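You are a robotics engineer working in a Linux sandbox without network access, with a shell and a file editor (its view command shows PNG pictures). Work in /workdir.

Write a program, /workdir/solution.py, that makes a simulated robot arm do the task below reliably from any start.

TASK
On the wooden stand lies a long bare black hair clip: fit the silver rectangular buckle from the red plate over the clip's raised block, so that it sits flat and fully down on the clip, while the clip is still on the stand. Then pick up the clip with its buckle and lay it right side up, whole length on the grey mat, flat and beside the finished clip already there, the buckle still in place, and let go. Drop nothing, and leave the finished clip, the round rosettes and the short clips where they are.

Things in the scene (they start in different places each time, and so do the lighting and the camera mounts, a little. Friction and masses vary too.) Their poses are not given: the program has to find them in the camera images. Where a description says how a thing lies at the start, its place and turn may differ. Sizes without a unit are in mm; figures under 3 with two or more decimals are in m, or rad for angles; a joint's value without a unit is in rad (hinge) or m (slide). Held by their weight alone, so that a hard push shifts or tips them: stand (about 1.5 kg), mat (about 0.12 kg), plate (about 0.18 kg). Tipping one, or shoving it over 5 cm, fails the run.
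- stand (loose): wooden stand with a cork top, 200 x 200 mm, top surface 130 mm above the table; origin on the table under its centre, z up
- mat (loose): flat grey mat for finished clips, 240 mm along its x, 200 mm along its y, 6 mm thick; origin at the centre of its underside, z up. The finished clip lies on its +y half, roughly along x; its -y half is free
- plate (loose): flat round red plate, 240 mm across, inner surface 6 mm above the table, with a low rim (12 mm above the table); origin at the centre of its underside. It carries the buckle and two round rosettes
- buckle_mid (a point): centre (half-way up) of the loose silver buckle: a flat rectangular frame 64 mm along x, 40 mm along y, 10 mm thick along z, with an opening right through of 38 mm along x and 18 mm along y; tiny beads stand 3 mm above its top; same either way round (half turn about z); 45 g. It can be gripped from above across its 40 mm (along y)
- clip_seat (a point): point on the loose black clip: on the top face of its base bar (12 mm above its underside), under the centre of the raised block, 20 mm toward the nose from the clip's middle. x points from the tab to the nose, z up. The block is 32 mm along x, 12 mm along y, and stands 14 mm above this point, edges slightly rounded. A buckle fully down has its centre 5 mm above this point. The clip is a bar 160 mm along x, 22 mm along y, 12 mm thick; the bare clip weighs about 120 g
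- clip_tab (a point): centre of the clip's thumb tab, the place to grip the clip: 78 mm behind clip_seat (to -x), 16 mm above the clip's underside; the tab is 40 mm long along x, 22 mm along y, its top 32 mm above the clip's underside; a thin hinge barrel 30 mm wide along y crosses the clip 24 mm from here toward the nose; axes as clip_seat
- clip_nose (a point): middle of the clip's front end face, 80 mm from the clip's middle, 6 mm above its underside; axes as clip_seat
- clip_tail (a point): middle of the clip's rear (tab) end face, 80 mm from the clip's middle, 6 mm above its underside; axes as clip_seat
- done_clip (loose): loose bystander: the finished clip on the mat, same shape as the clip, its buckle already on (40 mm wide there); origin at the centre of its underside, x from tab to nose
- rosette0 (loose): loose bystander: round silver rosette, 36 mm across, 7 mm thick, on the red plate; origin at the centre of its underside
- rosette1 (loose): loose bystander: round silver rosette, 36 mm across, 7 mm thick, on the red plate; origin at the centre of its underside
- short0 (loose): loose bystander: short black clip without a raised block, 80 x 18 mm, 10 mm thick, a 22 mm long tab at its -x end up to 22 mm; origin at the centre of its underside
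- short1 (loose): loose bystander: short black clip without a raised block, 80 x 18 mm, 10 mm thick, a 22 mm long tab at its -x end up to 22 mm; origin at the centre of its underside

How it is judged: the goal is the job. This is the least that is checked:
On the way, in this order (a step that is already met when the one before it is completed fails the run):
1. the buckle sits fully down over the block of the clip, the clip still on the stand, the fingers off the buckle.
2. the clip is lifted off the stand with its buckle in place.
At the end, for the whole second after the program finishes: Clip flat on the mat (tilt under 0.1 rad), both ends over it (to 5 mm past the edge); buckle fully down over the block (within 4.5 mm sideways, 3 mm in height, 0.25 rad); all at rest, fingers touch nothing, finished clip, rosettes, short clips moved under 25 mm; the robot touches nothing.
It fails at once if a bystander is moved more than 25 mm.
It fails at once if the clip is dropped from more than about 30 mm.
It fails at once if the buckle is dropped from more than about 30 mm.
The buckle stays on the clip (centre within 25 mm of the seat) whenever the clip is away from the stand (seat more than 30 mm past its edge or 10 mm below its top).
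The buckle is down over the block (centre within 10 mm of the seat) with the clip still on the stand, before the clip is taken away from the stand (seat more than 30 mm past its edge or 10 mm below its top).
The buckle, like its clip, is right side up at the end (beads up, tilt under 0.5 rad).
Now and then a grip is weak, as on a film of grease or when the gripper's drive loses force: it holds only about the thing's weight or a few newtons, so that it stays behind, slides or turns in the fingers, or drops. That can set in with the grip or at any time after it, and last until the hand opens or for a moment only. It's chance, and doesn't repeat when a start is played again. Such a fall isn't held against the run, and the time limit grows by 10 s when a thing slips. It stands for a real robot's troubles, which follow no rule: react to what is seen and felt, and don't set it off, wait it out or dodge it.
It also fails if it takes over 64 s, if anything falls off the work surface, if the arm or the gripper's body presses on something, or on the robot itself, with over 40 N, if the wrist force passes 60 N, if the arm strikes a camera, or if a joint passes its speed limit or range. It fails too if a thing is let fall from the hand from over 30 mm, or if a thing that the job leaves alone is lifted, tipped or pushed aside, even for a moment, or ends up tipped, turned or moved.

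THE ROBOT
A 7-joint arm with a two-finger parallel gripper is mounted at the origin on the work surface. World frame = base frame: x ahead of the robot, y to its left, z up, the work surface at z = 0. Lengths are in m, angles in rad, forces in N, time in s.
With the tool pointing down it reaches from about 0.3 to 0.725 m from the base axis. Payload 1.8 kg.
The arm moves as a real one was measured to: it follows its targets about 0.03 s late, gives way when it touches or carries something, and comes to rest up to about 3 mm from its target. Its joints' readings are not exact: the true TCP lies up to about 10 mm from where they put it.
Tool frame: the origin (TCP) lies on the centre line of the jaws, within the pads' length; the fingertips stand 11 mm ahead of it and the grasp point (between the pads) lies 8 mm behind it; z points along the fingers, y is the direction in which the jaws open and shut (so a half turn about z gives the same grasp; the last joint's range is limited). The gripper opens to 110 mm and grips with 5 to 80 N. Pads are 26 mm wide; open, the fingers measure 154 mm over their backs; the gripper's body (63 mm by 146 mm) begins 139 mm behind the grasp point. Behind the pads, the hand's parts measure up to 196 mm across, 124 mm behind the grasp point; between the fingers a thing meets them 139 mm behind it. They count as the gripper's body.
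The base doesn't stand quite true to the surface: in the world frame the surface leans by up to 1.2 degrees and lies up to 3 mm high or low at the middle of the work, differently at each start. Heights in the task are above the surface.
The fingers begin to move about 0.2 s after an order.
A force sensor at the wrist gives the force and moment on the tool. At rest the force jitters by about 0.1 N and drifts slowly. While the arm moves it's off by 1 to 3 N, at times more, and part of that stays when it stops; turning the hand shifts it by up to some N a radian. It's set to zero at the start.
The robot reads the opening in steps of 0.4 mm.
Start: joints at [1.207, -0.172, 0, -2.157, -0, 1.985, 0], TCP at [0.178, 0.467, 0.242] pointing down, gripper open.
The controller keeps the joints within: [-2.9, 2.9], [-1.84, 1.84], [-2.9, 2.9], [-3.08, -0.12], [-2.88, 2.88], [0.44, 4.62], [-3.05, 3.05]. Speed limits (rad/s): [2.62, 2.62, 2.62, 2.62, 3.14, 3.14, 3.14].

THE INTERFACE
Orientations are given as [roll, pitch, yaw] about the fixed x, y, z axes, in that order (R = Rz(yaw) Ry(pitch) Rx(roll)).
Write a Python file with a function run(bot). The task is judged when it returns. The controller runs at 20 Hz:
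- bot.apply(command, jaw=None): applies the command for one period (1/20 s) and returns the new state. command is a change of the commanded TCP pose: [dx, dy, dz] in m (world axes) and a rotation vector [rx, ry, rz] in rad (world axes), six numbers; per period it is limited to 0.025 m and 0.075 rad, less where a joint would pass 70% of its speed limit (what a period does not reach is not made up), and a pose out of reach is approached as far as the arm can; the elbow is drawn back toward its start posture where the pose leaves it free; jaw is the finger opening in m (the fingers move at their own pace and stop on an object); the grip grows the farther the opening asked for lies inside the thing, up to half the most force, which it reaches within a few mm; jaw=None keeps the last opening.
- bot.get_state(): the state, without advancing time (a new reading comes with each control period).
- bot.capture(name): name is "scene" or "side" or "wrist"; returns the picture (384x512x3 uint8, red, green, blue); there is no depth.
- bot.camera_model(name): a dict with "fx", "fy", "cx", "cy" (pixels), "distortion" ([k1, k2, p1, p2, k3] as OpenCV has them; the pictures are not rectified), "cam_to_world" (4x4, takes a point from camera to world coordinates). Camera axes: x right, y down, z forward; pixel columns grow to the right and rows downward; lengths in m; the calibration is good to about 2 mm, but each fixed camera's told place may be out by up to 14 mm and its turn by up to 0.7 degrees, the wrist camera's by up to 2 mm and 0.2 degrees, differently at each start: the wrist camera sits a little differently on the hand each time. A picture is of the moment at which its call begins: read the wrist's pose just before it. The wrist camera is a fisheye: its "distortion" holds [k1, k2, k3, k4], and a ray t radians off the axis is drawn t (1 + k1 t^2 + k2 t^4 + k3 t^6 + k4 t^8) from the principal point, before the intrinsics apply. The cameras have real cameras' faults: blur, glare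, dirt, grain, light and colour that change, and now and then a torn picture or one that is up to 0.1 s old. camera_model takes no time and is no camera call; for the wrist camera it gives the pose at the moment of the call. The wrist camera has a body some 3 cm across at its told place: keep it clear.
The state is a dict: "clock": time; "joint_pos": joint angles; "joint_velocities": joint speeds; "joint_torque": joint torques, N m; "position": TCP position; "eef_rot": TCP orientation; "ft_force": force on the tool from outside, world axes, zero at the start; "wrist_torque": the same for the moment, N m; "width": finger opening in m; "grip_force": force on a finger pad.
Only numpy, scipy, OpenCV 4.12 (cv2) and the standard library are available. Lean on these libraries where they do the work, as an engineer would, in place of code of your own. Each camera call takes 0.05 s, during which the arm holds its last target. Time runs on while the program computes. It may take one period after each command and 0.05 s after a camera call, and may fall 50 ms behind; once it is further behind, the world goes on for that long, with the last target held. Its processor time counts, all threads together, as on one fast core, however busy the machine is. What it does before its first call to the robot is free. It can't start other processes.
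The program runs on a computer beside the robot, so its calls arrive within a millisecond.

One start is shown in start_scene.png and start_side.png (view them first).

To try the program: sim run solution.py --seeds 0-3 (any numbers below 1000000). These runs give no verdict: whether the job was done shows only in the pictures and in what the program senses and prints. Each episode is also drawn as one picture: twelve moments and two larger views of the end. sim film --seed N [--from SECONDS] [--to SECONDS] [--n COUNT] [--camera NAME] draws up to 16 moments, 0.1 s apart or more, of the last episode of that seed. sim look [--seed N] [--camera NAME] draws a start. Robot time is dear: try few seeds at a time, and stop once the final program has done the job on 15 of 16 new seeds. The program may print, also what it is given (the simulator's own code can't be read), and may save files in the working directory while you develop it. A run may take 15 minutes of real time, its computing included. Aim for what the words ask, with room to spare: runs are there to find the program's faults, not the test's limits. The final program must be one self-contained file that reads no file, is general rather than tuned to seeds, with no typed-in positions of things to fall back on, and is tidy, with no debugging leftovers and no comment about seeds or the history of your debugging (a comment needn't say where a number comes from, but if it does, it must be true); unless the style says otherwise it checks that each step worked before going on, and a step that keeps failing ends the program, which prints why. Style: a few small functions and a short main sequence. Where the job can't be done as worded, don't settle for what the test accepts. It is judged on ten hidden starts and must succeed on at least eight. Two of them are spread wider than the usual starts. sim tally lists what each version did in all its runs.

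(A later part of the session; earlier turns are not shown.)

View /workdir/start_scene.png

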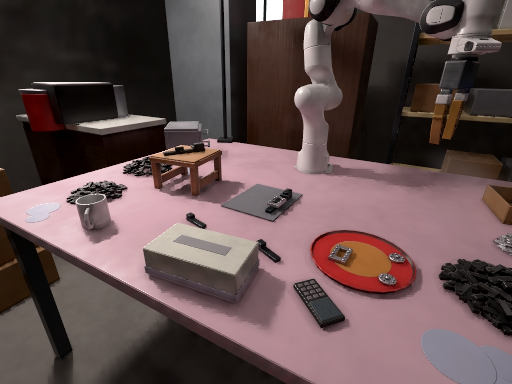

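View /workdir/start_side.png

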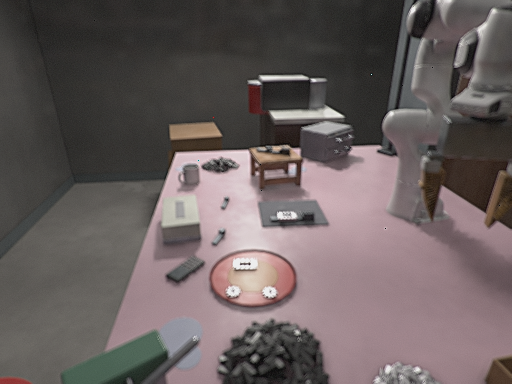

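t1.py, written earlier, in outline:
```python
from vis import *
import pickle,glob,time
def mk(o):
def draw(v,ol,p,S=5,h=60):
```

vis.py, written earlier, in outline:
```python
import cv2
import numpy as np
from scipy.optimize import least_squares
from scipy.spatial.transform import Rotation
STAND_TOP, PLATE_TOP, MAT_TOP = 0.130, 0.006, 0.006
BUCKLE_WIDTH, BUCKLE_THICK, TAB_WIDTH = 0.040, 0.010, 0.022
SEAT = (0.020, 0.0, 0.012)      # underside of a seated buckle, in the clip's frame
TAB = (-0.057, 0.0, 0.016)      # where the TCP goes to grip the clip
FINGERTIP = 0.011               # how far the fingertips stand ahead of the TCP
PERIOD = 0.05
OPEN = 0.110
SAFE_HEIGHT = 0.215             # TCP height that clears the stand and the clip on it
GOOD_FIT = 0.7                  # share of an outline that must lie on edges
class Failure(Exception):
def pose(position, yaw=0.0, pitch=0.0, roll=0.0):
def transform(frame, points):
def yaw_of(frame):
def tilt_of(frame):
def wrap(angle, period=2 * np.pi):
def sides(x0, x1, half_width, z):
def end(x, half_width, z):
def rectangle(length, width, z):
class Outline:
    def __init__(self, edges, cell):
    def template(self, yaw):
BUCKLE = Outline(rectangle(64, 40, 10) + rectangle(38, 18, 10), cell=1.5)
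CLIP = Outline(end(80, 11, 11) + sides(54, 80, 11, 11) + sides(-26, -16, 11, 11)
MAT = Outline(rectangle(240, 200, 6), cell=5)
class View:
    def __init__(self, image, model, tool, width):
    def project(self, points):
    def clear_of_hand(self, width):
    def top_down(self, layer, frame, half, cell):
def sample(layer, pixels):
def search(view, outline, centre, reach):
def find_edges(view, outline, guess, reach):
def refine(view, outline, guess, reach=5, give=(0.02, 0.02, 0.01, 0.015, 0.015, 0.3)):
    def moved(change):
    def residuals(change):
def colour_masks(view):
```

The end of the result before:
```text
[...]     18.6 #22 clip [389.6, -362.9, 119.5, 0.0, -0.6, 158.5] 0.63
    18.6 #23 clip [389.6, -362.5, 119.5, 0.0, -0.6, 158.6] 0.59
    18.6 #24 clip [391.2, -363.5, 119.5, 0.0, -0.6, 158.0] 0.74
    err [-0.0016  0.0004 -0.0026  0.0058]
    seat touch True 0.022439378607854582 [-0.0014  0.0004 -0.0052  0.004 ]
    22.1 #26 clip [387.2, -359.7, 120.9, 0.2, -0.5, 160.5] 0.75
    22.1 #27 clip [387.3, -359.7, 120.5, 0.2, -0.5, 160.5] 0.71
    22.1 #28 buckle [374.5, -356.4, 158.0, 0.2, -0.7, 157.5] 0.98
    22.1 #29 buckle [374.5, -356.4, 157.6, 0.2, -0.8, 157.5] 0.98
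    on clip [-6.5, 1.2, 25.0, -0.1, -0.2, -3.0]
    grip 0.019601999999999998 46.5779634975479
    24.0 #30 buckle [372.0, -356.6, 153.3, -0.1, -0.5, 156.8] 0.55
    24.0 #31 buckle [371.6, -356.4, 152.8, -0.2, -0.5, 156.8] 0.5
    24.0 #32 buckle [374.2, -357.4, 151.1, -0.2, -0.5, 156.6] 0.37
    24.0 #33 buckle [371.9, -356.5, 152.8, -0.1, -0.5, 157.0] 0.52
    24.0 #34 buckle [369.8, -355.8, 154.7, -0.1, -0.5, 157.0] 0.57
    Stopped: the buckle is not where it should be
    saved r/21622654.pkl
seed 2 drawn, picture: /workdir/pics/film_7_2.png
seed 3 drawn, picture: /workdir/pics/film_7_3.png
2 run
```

View /workdir/pics/film_7_2.png

```bash
cd /workdir; cat > show.py <<'E'
import sys
from t1 import *
import vis
def show(items,S=3,h=100):
    ims=[]
    for f,k in items:
        R=pickle.load(open(f,'rb')); v=mk(R['shots'][k]); ft=[x for x in R['fits'] if x[1]==k]
        im=(255*(v.rgb/255)**0.6*(0.7+0.3*v.clear[...,None]))[...,::-1].astype(np.uint8)
        x0,y0=275-h,180-int(h*1.1)
        im=cv2.warpAffine(im,np.array([[S,0,-x0*S],[0,S,-y0*S]],float),(2*h*S,int(2.3*h*S)),flags=cv2.INTER_CUBIC)
        for n,_,o,p,q in ft:
            ol={'B':BUCKLE,'C':CLIP,'M':MAT}[o]
            for q in v.project(transform(p,ol.points)): cv2.circle(im,tuple(np.rint((q-(x0,y0))*S).astype(int).tolist()),1,(0,255,0),-1)
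        cv2.putText(im,f'{k}',(5,20),0,.7,(255,255,255),2)
        ims.append(im)
    while len(ims)%3: ims.append(ims[0]*0)
    cv2.imwrite('d/m.png',np.vstack([np.hstack(ims[i:i+3]) for i in range(0,len(ims),3)]))
if __name__=='__main__':
    show([(f'r/{a.split(":")[0]}.pkl',int(k)) for a in sys.argv[1:] for k in a.split(':')[1].split(',')])
E
python3 show.py 21625988:10,18,22,27,35,41 21622654:10,19,28
cat > lg.py <<'E'
import pickle,sys,numpy as np
np.set_printoptions(precision=2,suppress=True,linewidth=150)
R=pickle.load(open(f'r/{sys.argv[1]}.pkl','rb'))
for a in sys.argv[2:]:
  t0,t1=map(float,a.split('-'));print()
  for s in R['log']:
    if t0<=s['clock']<=t1: print(round(s['clock'],2),s['position']*1e3,round(s['cmd'][2]*1e3,1),s['ft_force'],s['wrist_torque'],round(s['width']*1e3,1),round(s['grip_force'],1))
E
python3 lg.py 21625988 12.2-14.2 18.6-19.9 27.3-28.6
```

View /workdir/d/m.png

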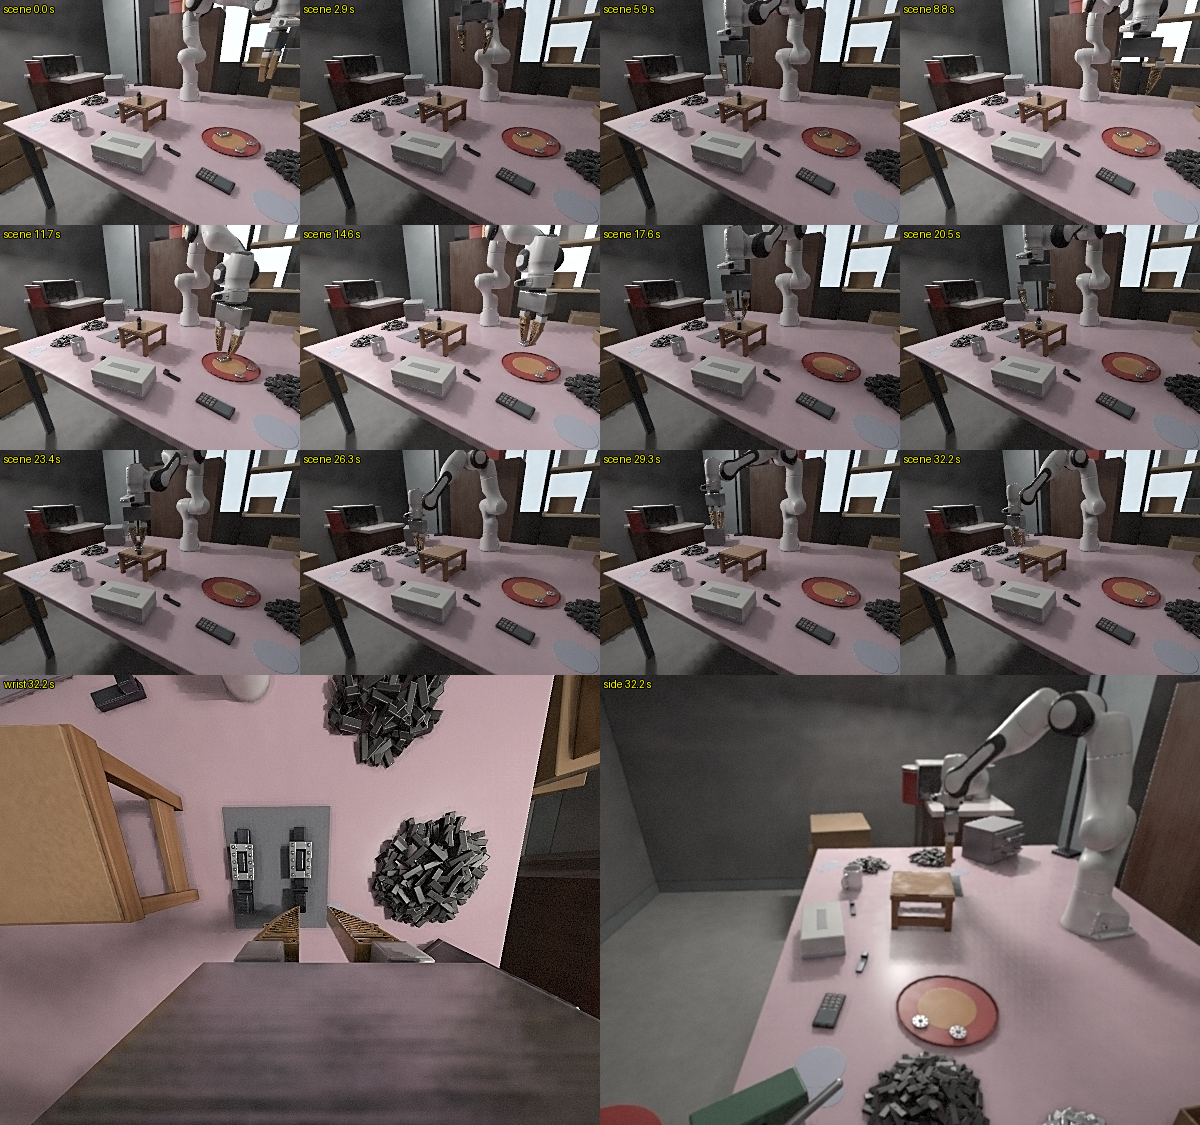

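```text

12.24 [491.63 331.72  37.18] 0.5 [-2.02 -0.76  0.12] [ 0.09 -0.19 -0.03] 59.9 0.0
12.29 [490.75 331.96  39.18] -0.2 [-3.15 -0.55  1.11] [ 0.1  -0.08 -0.01] 59.9 0.0
12.34 [489.92 331.81  39.62] -0.7 [-3.33 -0.15  1.35] [ 0.09 -0.05 -0.02] 59.9 0.0
12.39 [489.18 331.07  38.67] -0.8 [-3.24  0.11  0.66] [ 0.12 -0.09 -0.03] 59.9 0.0
12.44 [488.65 329.86  37.22] 0.0 [-3.11 -0.79 -0.14] [ 0.01 -0.06 -0.04] 59.9 0.0
12.49 [488.88 329.12  36.19] 0.0 [-3.12 -1.41 -0.66] [-0.01 -0.07 -0.04] 59.9 0.0
12.54 [489.39 329.07  35.93] 0.0 [-2.82 -0.73 -0.46] [ 0.03 -0.18 -0.02] 59.9 0.0
12.59 [489.56 329.35  35.98] -1.3 [-2.92 -0.78  0.08] [ 0.04 -0.17 -0.03] 59.9 0.0
12.64 [489.3  329.75  35.75] -1.3 [-3.4  -0.74  0.92] [ 0.04 -0.09 -0.03] 59.9 0.0
12.69 [488.93 330.1   34.87] -1.3 [-3.31 -0.69  0.87] [ 0.05 -0.1  -0.04] 59.9 0.0
12.74 [488.72 330.37  33.36] -1.3 [-3.03 -0.24  0.79] [ 0.08 -0.08 -0.02] 59.9 0.0
12.79 [488.84 330.45  31.52] -1.3 [-3.07  0.08  0.43] [ 0.06 -0.07 -0.03] 59.9 0.0
12.84 [489.19 330.36  29.69] -1.3 [-2.97  0.32  0.14] [ 0.08 -0.11 -0.03] 59.9 0.0
12.89 [489.62 330.16  28.1 ] -1.3 [-3.42  0.02 -0.18] [ 0.04 -0.12 -0.02] 59.9 0.0
12.94 [489.97 330.08  26.88] -1.3 [-3.13 -0.62  0.2 ] [ 0.03 -0.14 -0.03] 59.9 0.0
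12.99 [490.12 330.17  25.9 ] -1.3 [-2.96 -0.75  0.22] [ 0.04 -0.12 -0.02] 59.9 0.0
13.04 [490.07 330.4   24.97] -1.3 [-3.17 -0.44  0.41] [ 0.05 -0.12 -0.03] 59.9 0.0
13.09 [489.95 330.65  23.95] -1.3 [-3.1  -0.36  0.4 ] [ 0.04 -0.11 -0.05] 59.9 0.1
13.14 [490.12 330.8   23.15] -1.3 [-4.46 -1.68  5.95] [-0.26  0.32 -0.01] 59.9 3.2
13.19 [490.37 330.93  23.38] 1.7 [-4.37 -1.88  3.66] [-0.2   0.28 -0.02] 59.9 2.0
13.24 [490.87 331.3   23.95] 1.7 [-3.32 -0.48  0.18] [ 0.03 -0.09 -0.03] 59.9 0.1
13.29 [491.28 331.6   24.31] 0.0 [-2.97 -0.09  0.4 ] [ 0.06 -0.12 -0.02] 59.9 0.0
13.34 [491.39 331.66  24.39] 0.0 [-3.11 -0.52  0.23] [ 0.08 -0.1  -0.03] 59.9 0.0
13.39 [491.33 331.61  24.37] 0.0 [-3.07 -0.43  0.04] [ 0.07 -0.1  -0.02] 59.9 0.0
13.44 [491.24 331.58  24.33] 0.0 [-3.24 -0.55 -0.09] [ 0.05 -0.09 -0.04] 59.9 0.0
13.49 [491.21 331.6   24.32] 0.0 [-3.17 -0.51  0.17] [ 0.05 -0.11 -0.03] 50.8 0.0
13.54 [491.2  331.61  24.32] 0.0 [-3.32 -0.33  0.06] [ 0.11 -0.14 -0.03] 37.4 41.2
13.59 [491.2  331.58  24.3 ] 0.0 [-3.48 -0.69  0.23] [ 0.04 -0.07 -0.03] 37.4 40.0
13.64 [491.21 331.58  24.31] 0.0 [-3.32 -0.56  0.65] [ 0.02 -0.07 -0.01] 37.4 40.0
13.69 [491.18 331.59  24.29] 0.0 [-3.45 -0.67  1.03] [ 0.02 -0.06 -0.02] 37.4 40.0
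13.74 [491.19 331.58  24.29] 0.0 [-3.52 -0.67  1.09] [-0.   -0.02 -0.03] 37.4 40.0
13.79 [491.25 331.61  24.42] 1.7 [-3.27 -0.73 -0.84] [ 0.04 -0.1  -0.03] 37.4 40.0
13.84 [491.34 331.68  25.31] 4.6 [-3.26 -0.88 -2.24] [ 0.04 -0.1  -0.01] 37.4 40.0
13.89 [491.61 331.81  28.44] 6.2 [-3.6  -0.2  -2.84] [ 0.06 -0.1  -0.02] 37.4 40.0
13.94 [492.05 332.    34.63] 6.2 [-2.82  0.12 -2.27] [ 0.06 -0.11 -0.02] 37.4 40.0
13.99 [492.37 332.17  42.88] 4.6 [-3.45 -0.77 -0.45] [ 0.07 -0.13 -0.02] 37.4 40.0
14.04 [492.23 332.12  50.67] 1.7 [-3.15 -0.44  2.02] [ 0.06 -0.17 -0.03] 37.4 40.0
14.09 [491.61 331.82  55.28] 0.0 [-2.32 -0.65  3.12] [ 0.06 -0.12 -0.04] 37.4 40.0
14.14 [490.95 331.5   55.65] 0.0 [-2.64 -0.12  1.99] [ 0.08 -0.13 -0.03] 37.4 40.0

18.64 [ 558.04 -111.42  167.6 ] -1.3 [-0.83 -0.56  0.01] [-0.02 -0.   -0.01] 37.4 40.0
18.69 [ 557.94 -111.56  166.19] -1.3 [-0.56 -1.17  0.3 ] [-0.02  0.03 -0.02] 37.4 40.0
18.74 [ 558.15 -111.68  164.52] -1.3 [-0.47 -0.32 -0.47] [-0.03  0.02 -0.04] 37.4 40.0
18.79 [ 558.51 -111.73  162.83] -1.3 [-0.65 -0.42 -0.36] [-0.   -0.01 -0.01] 37.4 40.0
18.84 [ 558.86 -111.73  161.29] -1.3 [-0.26 -0.71 -0.85] [-0.01 -0.02 -0.01] 37.4 40.0
18.89 [ 559.12 -111.69  160.04] -1.3 [-0.52 -0.77 -0.91] [-0.01 -0.04 -0.  ] 37.4 40.0
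18.94 [ 559.23 -111.68  158.95] -1.3 [-0.6  -0.5  -0.62] [-0.   -0.03 -0.01] 37.4 40.0
18.99 [ 559.2  -111.68  157.93] -1.3 [-0.45 -0.5  -0.65] [-0.   -0.03 -0.03] 37.4 40.0
19.04 [ 559.08 -111.71  156.86] -1.3 [-0.99 -0.89 -0.58] [-0.01 -0.02 -0.02] 37.4 40.0
19.09 [ 559.   -111.77  155.7 ] -1.3 [-0.93 -1.31 -0.67] [-0.01 -0.   -0.02] 37.4 40.0
19.14 [ 559.41 -112.11  155.32] -1.3 [-0.38 -1.35  2.46] [-0.02 -0.11 -0.01] 37.4 40.0
19.19 [ 559.81 -112.24  155.23] -0.5 [-1.71 -1.38  5.21] [-0.19  0.22 -0.02] 37.4 40.0
19.24 [ 559.91 -112.29  155.32] 1.6 [-1.42 -1.07  3.05] [ 0.02  0.09 -0.02] 37.4 40.0
19.29 [ 560.07 -112.23  155.44] 1.6 [-1.14 -1.09  0.87] [-0.03  0.06 -0.02] 37.4 40.0
19.34 [ 560.25 -112.1   155.57] 0.0 [-0.65 -1.03  0.12] [-0.04 -0.03 -0.03] 37.4 40.0
19.39 [ 560.26 -111.96  155.54] 0.0 [-0.75 -0.79  0.06] [-0.01 -0.   -0.02] 37.4 40.0
19.44 [ 560.26 -111.88  155.52] 0.0 [-0.63 -0.98  0.04] [-0.02 -0.04 -0.01] 37.4 40.0
19.49 [ 560.26 -111.9   155.51] 0.0 [-0.84 -0.84  0.2 ] [-0.02 -0.05 -0.03] 37.4 40.0
19.54 [ 560.25 -111.91  155.49] 0.0 [-0.77 -0.7  -0.14] [-0.   -0.   -0.02] 46.5 0.0
19.59 [ 560.25 -111.95  155.49] 0.0 [-0.97 -0.98 -0.1 ] [ 0.01 -0.01 -0.01] 55.2 0.0
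19.64 [ 560.23 -111.95  155.47] 0.0 [-0.75 -0.87  0.03] [-0.02 -0.02 -0.03] 58.4 0.0
19.69 [ 560.22 -111.98  155.45] 0.0 [-0.9  -0.93 -0.2 ] [-0.    0.01 -0.02] 59.5 0.0
19.74 [ 560.23 -111.93  155.44] 0.0 [-0.94 -0.83  0.04] [-0.01 -0.01 -0.01] 59.9 0.0
19.79 [ 560.32 -111.94  155.59] 2.0 [-0.98 -0.76 -0.49] [-0.02  0.01 -0.02] 59.9 0.0
19.84 [ 560.66 -112.03  156.95] 5.5 [-1.06 -1.41 -2.09] [-0.01  0.02 -0.03] 59.9 0.0
19.89 [ 561.14 -112.16  161.25] 8.0 [-2.12 -0.42 -3.21] [-0.02 -0.   -0.01] 59.9 0.0

27.34 [ 386.69 -404.45   19.33] -1.3 [-2.5  -0.97 -1.37] [ 0.03  0.04 -0.03] 20.0 40.0
27.39 [ 386.71 -404.47   18.16] -1.3 [-2.66 -0.92 -1.53] [ 0.04  0.04 -0.04] 20.0 40.0
27.44 [ 386.75 -404.53   17.02] -1.3 [-2.61 -1.16 -1.48] [ 0.01  0.05 -0.03] 20.0 40.0
27.49 [ 386.7  -404.61   15.82] -1.3 [-1.86 -1.18 -1.53] [ 0.02  0.04 -0.03] 20.0 40.0
27.54 [ 386.66 -404.69   14.59] -1.3 [-2.32 -1.04 -1.33] [ 0.01  0.05 -0.03] 20.0 40.0
27.59 [ 386.66 -404.71   13.33] -1.3 [-2.49 -1.45 -1.44] [ 0.02  0.04 -0.04] 20.0 40.0
27.64 [ 386.73 -404.81   12.6 ] -1.3 [-3.29 -0.34  3.11] [ 0.29  0.37 -0.01] 20.0 40.7
27.69 [ 386.82 -404.87   12.63] -0.5 [-3.42 -0.09  3.23] [ 0.35  0.39 -0.02] 20.0 40.6
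27.74 [ 386.83 -404.87   12.63] -0.5 [-3.43  0.11  5.14] [ 0.36  0.42 -0.02] 20.0 40.7
27.79 [ 386.83 -404.86   12.63] 0.8 [-3.28 -0.14  4.93] [ 0.37  0.37 -0.01] 20.0 40.7
27.84 [ 386.82 -404.88   12.66] 0.8 [-3.13 -0.33  2.91] [ 0.24  0.27 -0.02] 20.0 40.6
27.89 [ 386.83 -404.88   12.66] 0.0 [-3.02 -0.4   3.17] [ 0.23  0.29 -0.01] 20.0 40.6
27.94 [ 386.83 -404.89   12.66] 0.0 [-3.07 -0.39  2.96] [ 0.24  0.28 -0.02] 20.0 40.6
27.99 [ 386.84 -404.9    12.67] 0.0 [-3.07 -0.26  2.98] [ 0.24  0.28 -0.03] 20.0 40.6
28.04 [ 386.82 -404.88   12.65] 0.0 [-2.99 -0.48  2.94] [ 0.24  0.26 -0.02] 20.0 40.6
28.09 [ 387.04 -405.08   12.73] 0.0 [-2.45 -0.98  0.83] [ 0.01  0.   -0.04] 29.0 0.4
28.14 [ 387.28 -405.25   12.79] 0.0 [-2.22 -1.3   0.76] [-0.01 -0.04 -0.05] 39.9 0.2
28.19 [ 387.35 -405.21   12.77] 0.0 [-2.19 -1.03  0.75] [ 0.01 -0.04 -0.02] 43.9 0.3
28.24 [ 387.39 -405.18   12.77] 0.0 [-2.26 -1.01  0.88] [ 0.01 -0.03 -0.02] 45.4 0.3
28.29 [ 387.36 -405.17   12.74] 0.0 [-2.35 -1.06  0.98] [ 0.03 -0.04 -0.03] 45.7 0.4
28.34 [ 387.37 -405.22   12.8 ] 1.8 [-2.19 -1.13  0.55] [ 0.02 -0.06 -0.02] 45.7 0.3
28.39 [ 387.65 -405.58   13.7 ] 5.2 [-2.11 -0.93 -1.26] [ 0.03 -0.02 -0.03] 46.1 0.0
28.44 [ 388.13 -406.19   17.14] 8.0 [-1.63 -0.89 -3.22] [ 0.01 -0.02 -0.03] 46.1 0.0
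28.49 [ 388.58 -406.63   24.52] 9.8 [-2.05  0.26 -3.37] [ 0.01 -0.02 -0.05] 46.1 0.0
28.54 [ 389.02 -406.89   35.9 ] 10.4 [-1.43  0.31 -1.33] [ 0.01 -0.04 -0.02] 46.1 0.0
28.59 [ 389.28 -406.9    49.71] 9.8 [-1.71 -1.57 -1.21] [-0.01 -0.07 -0.03] 46.1 0.0
```

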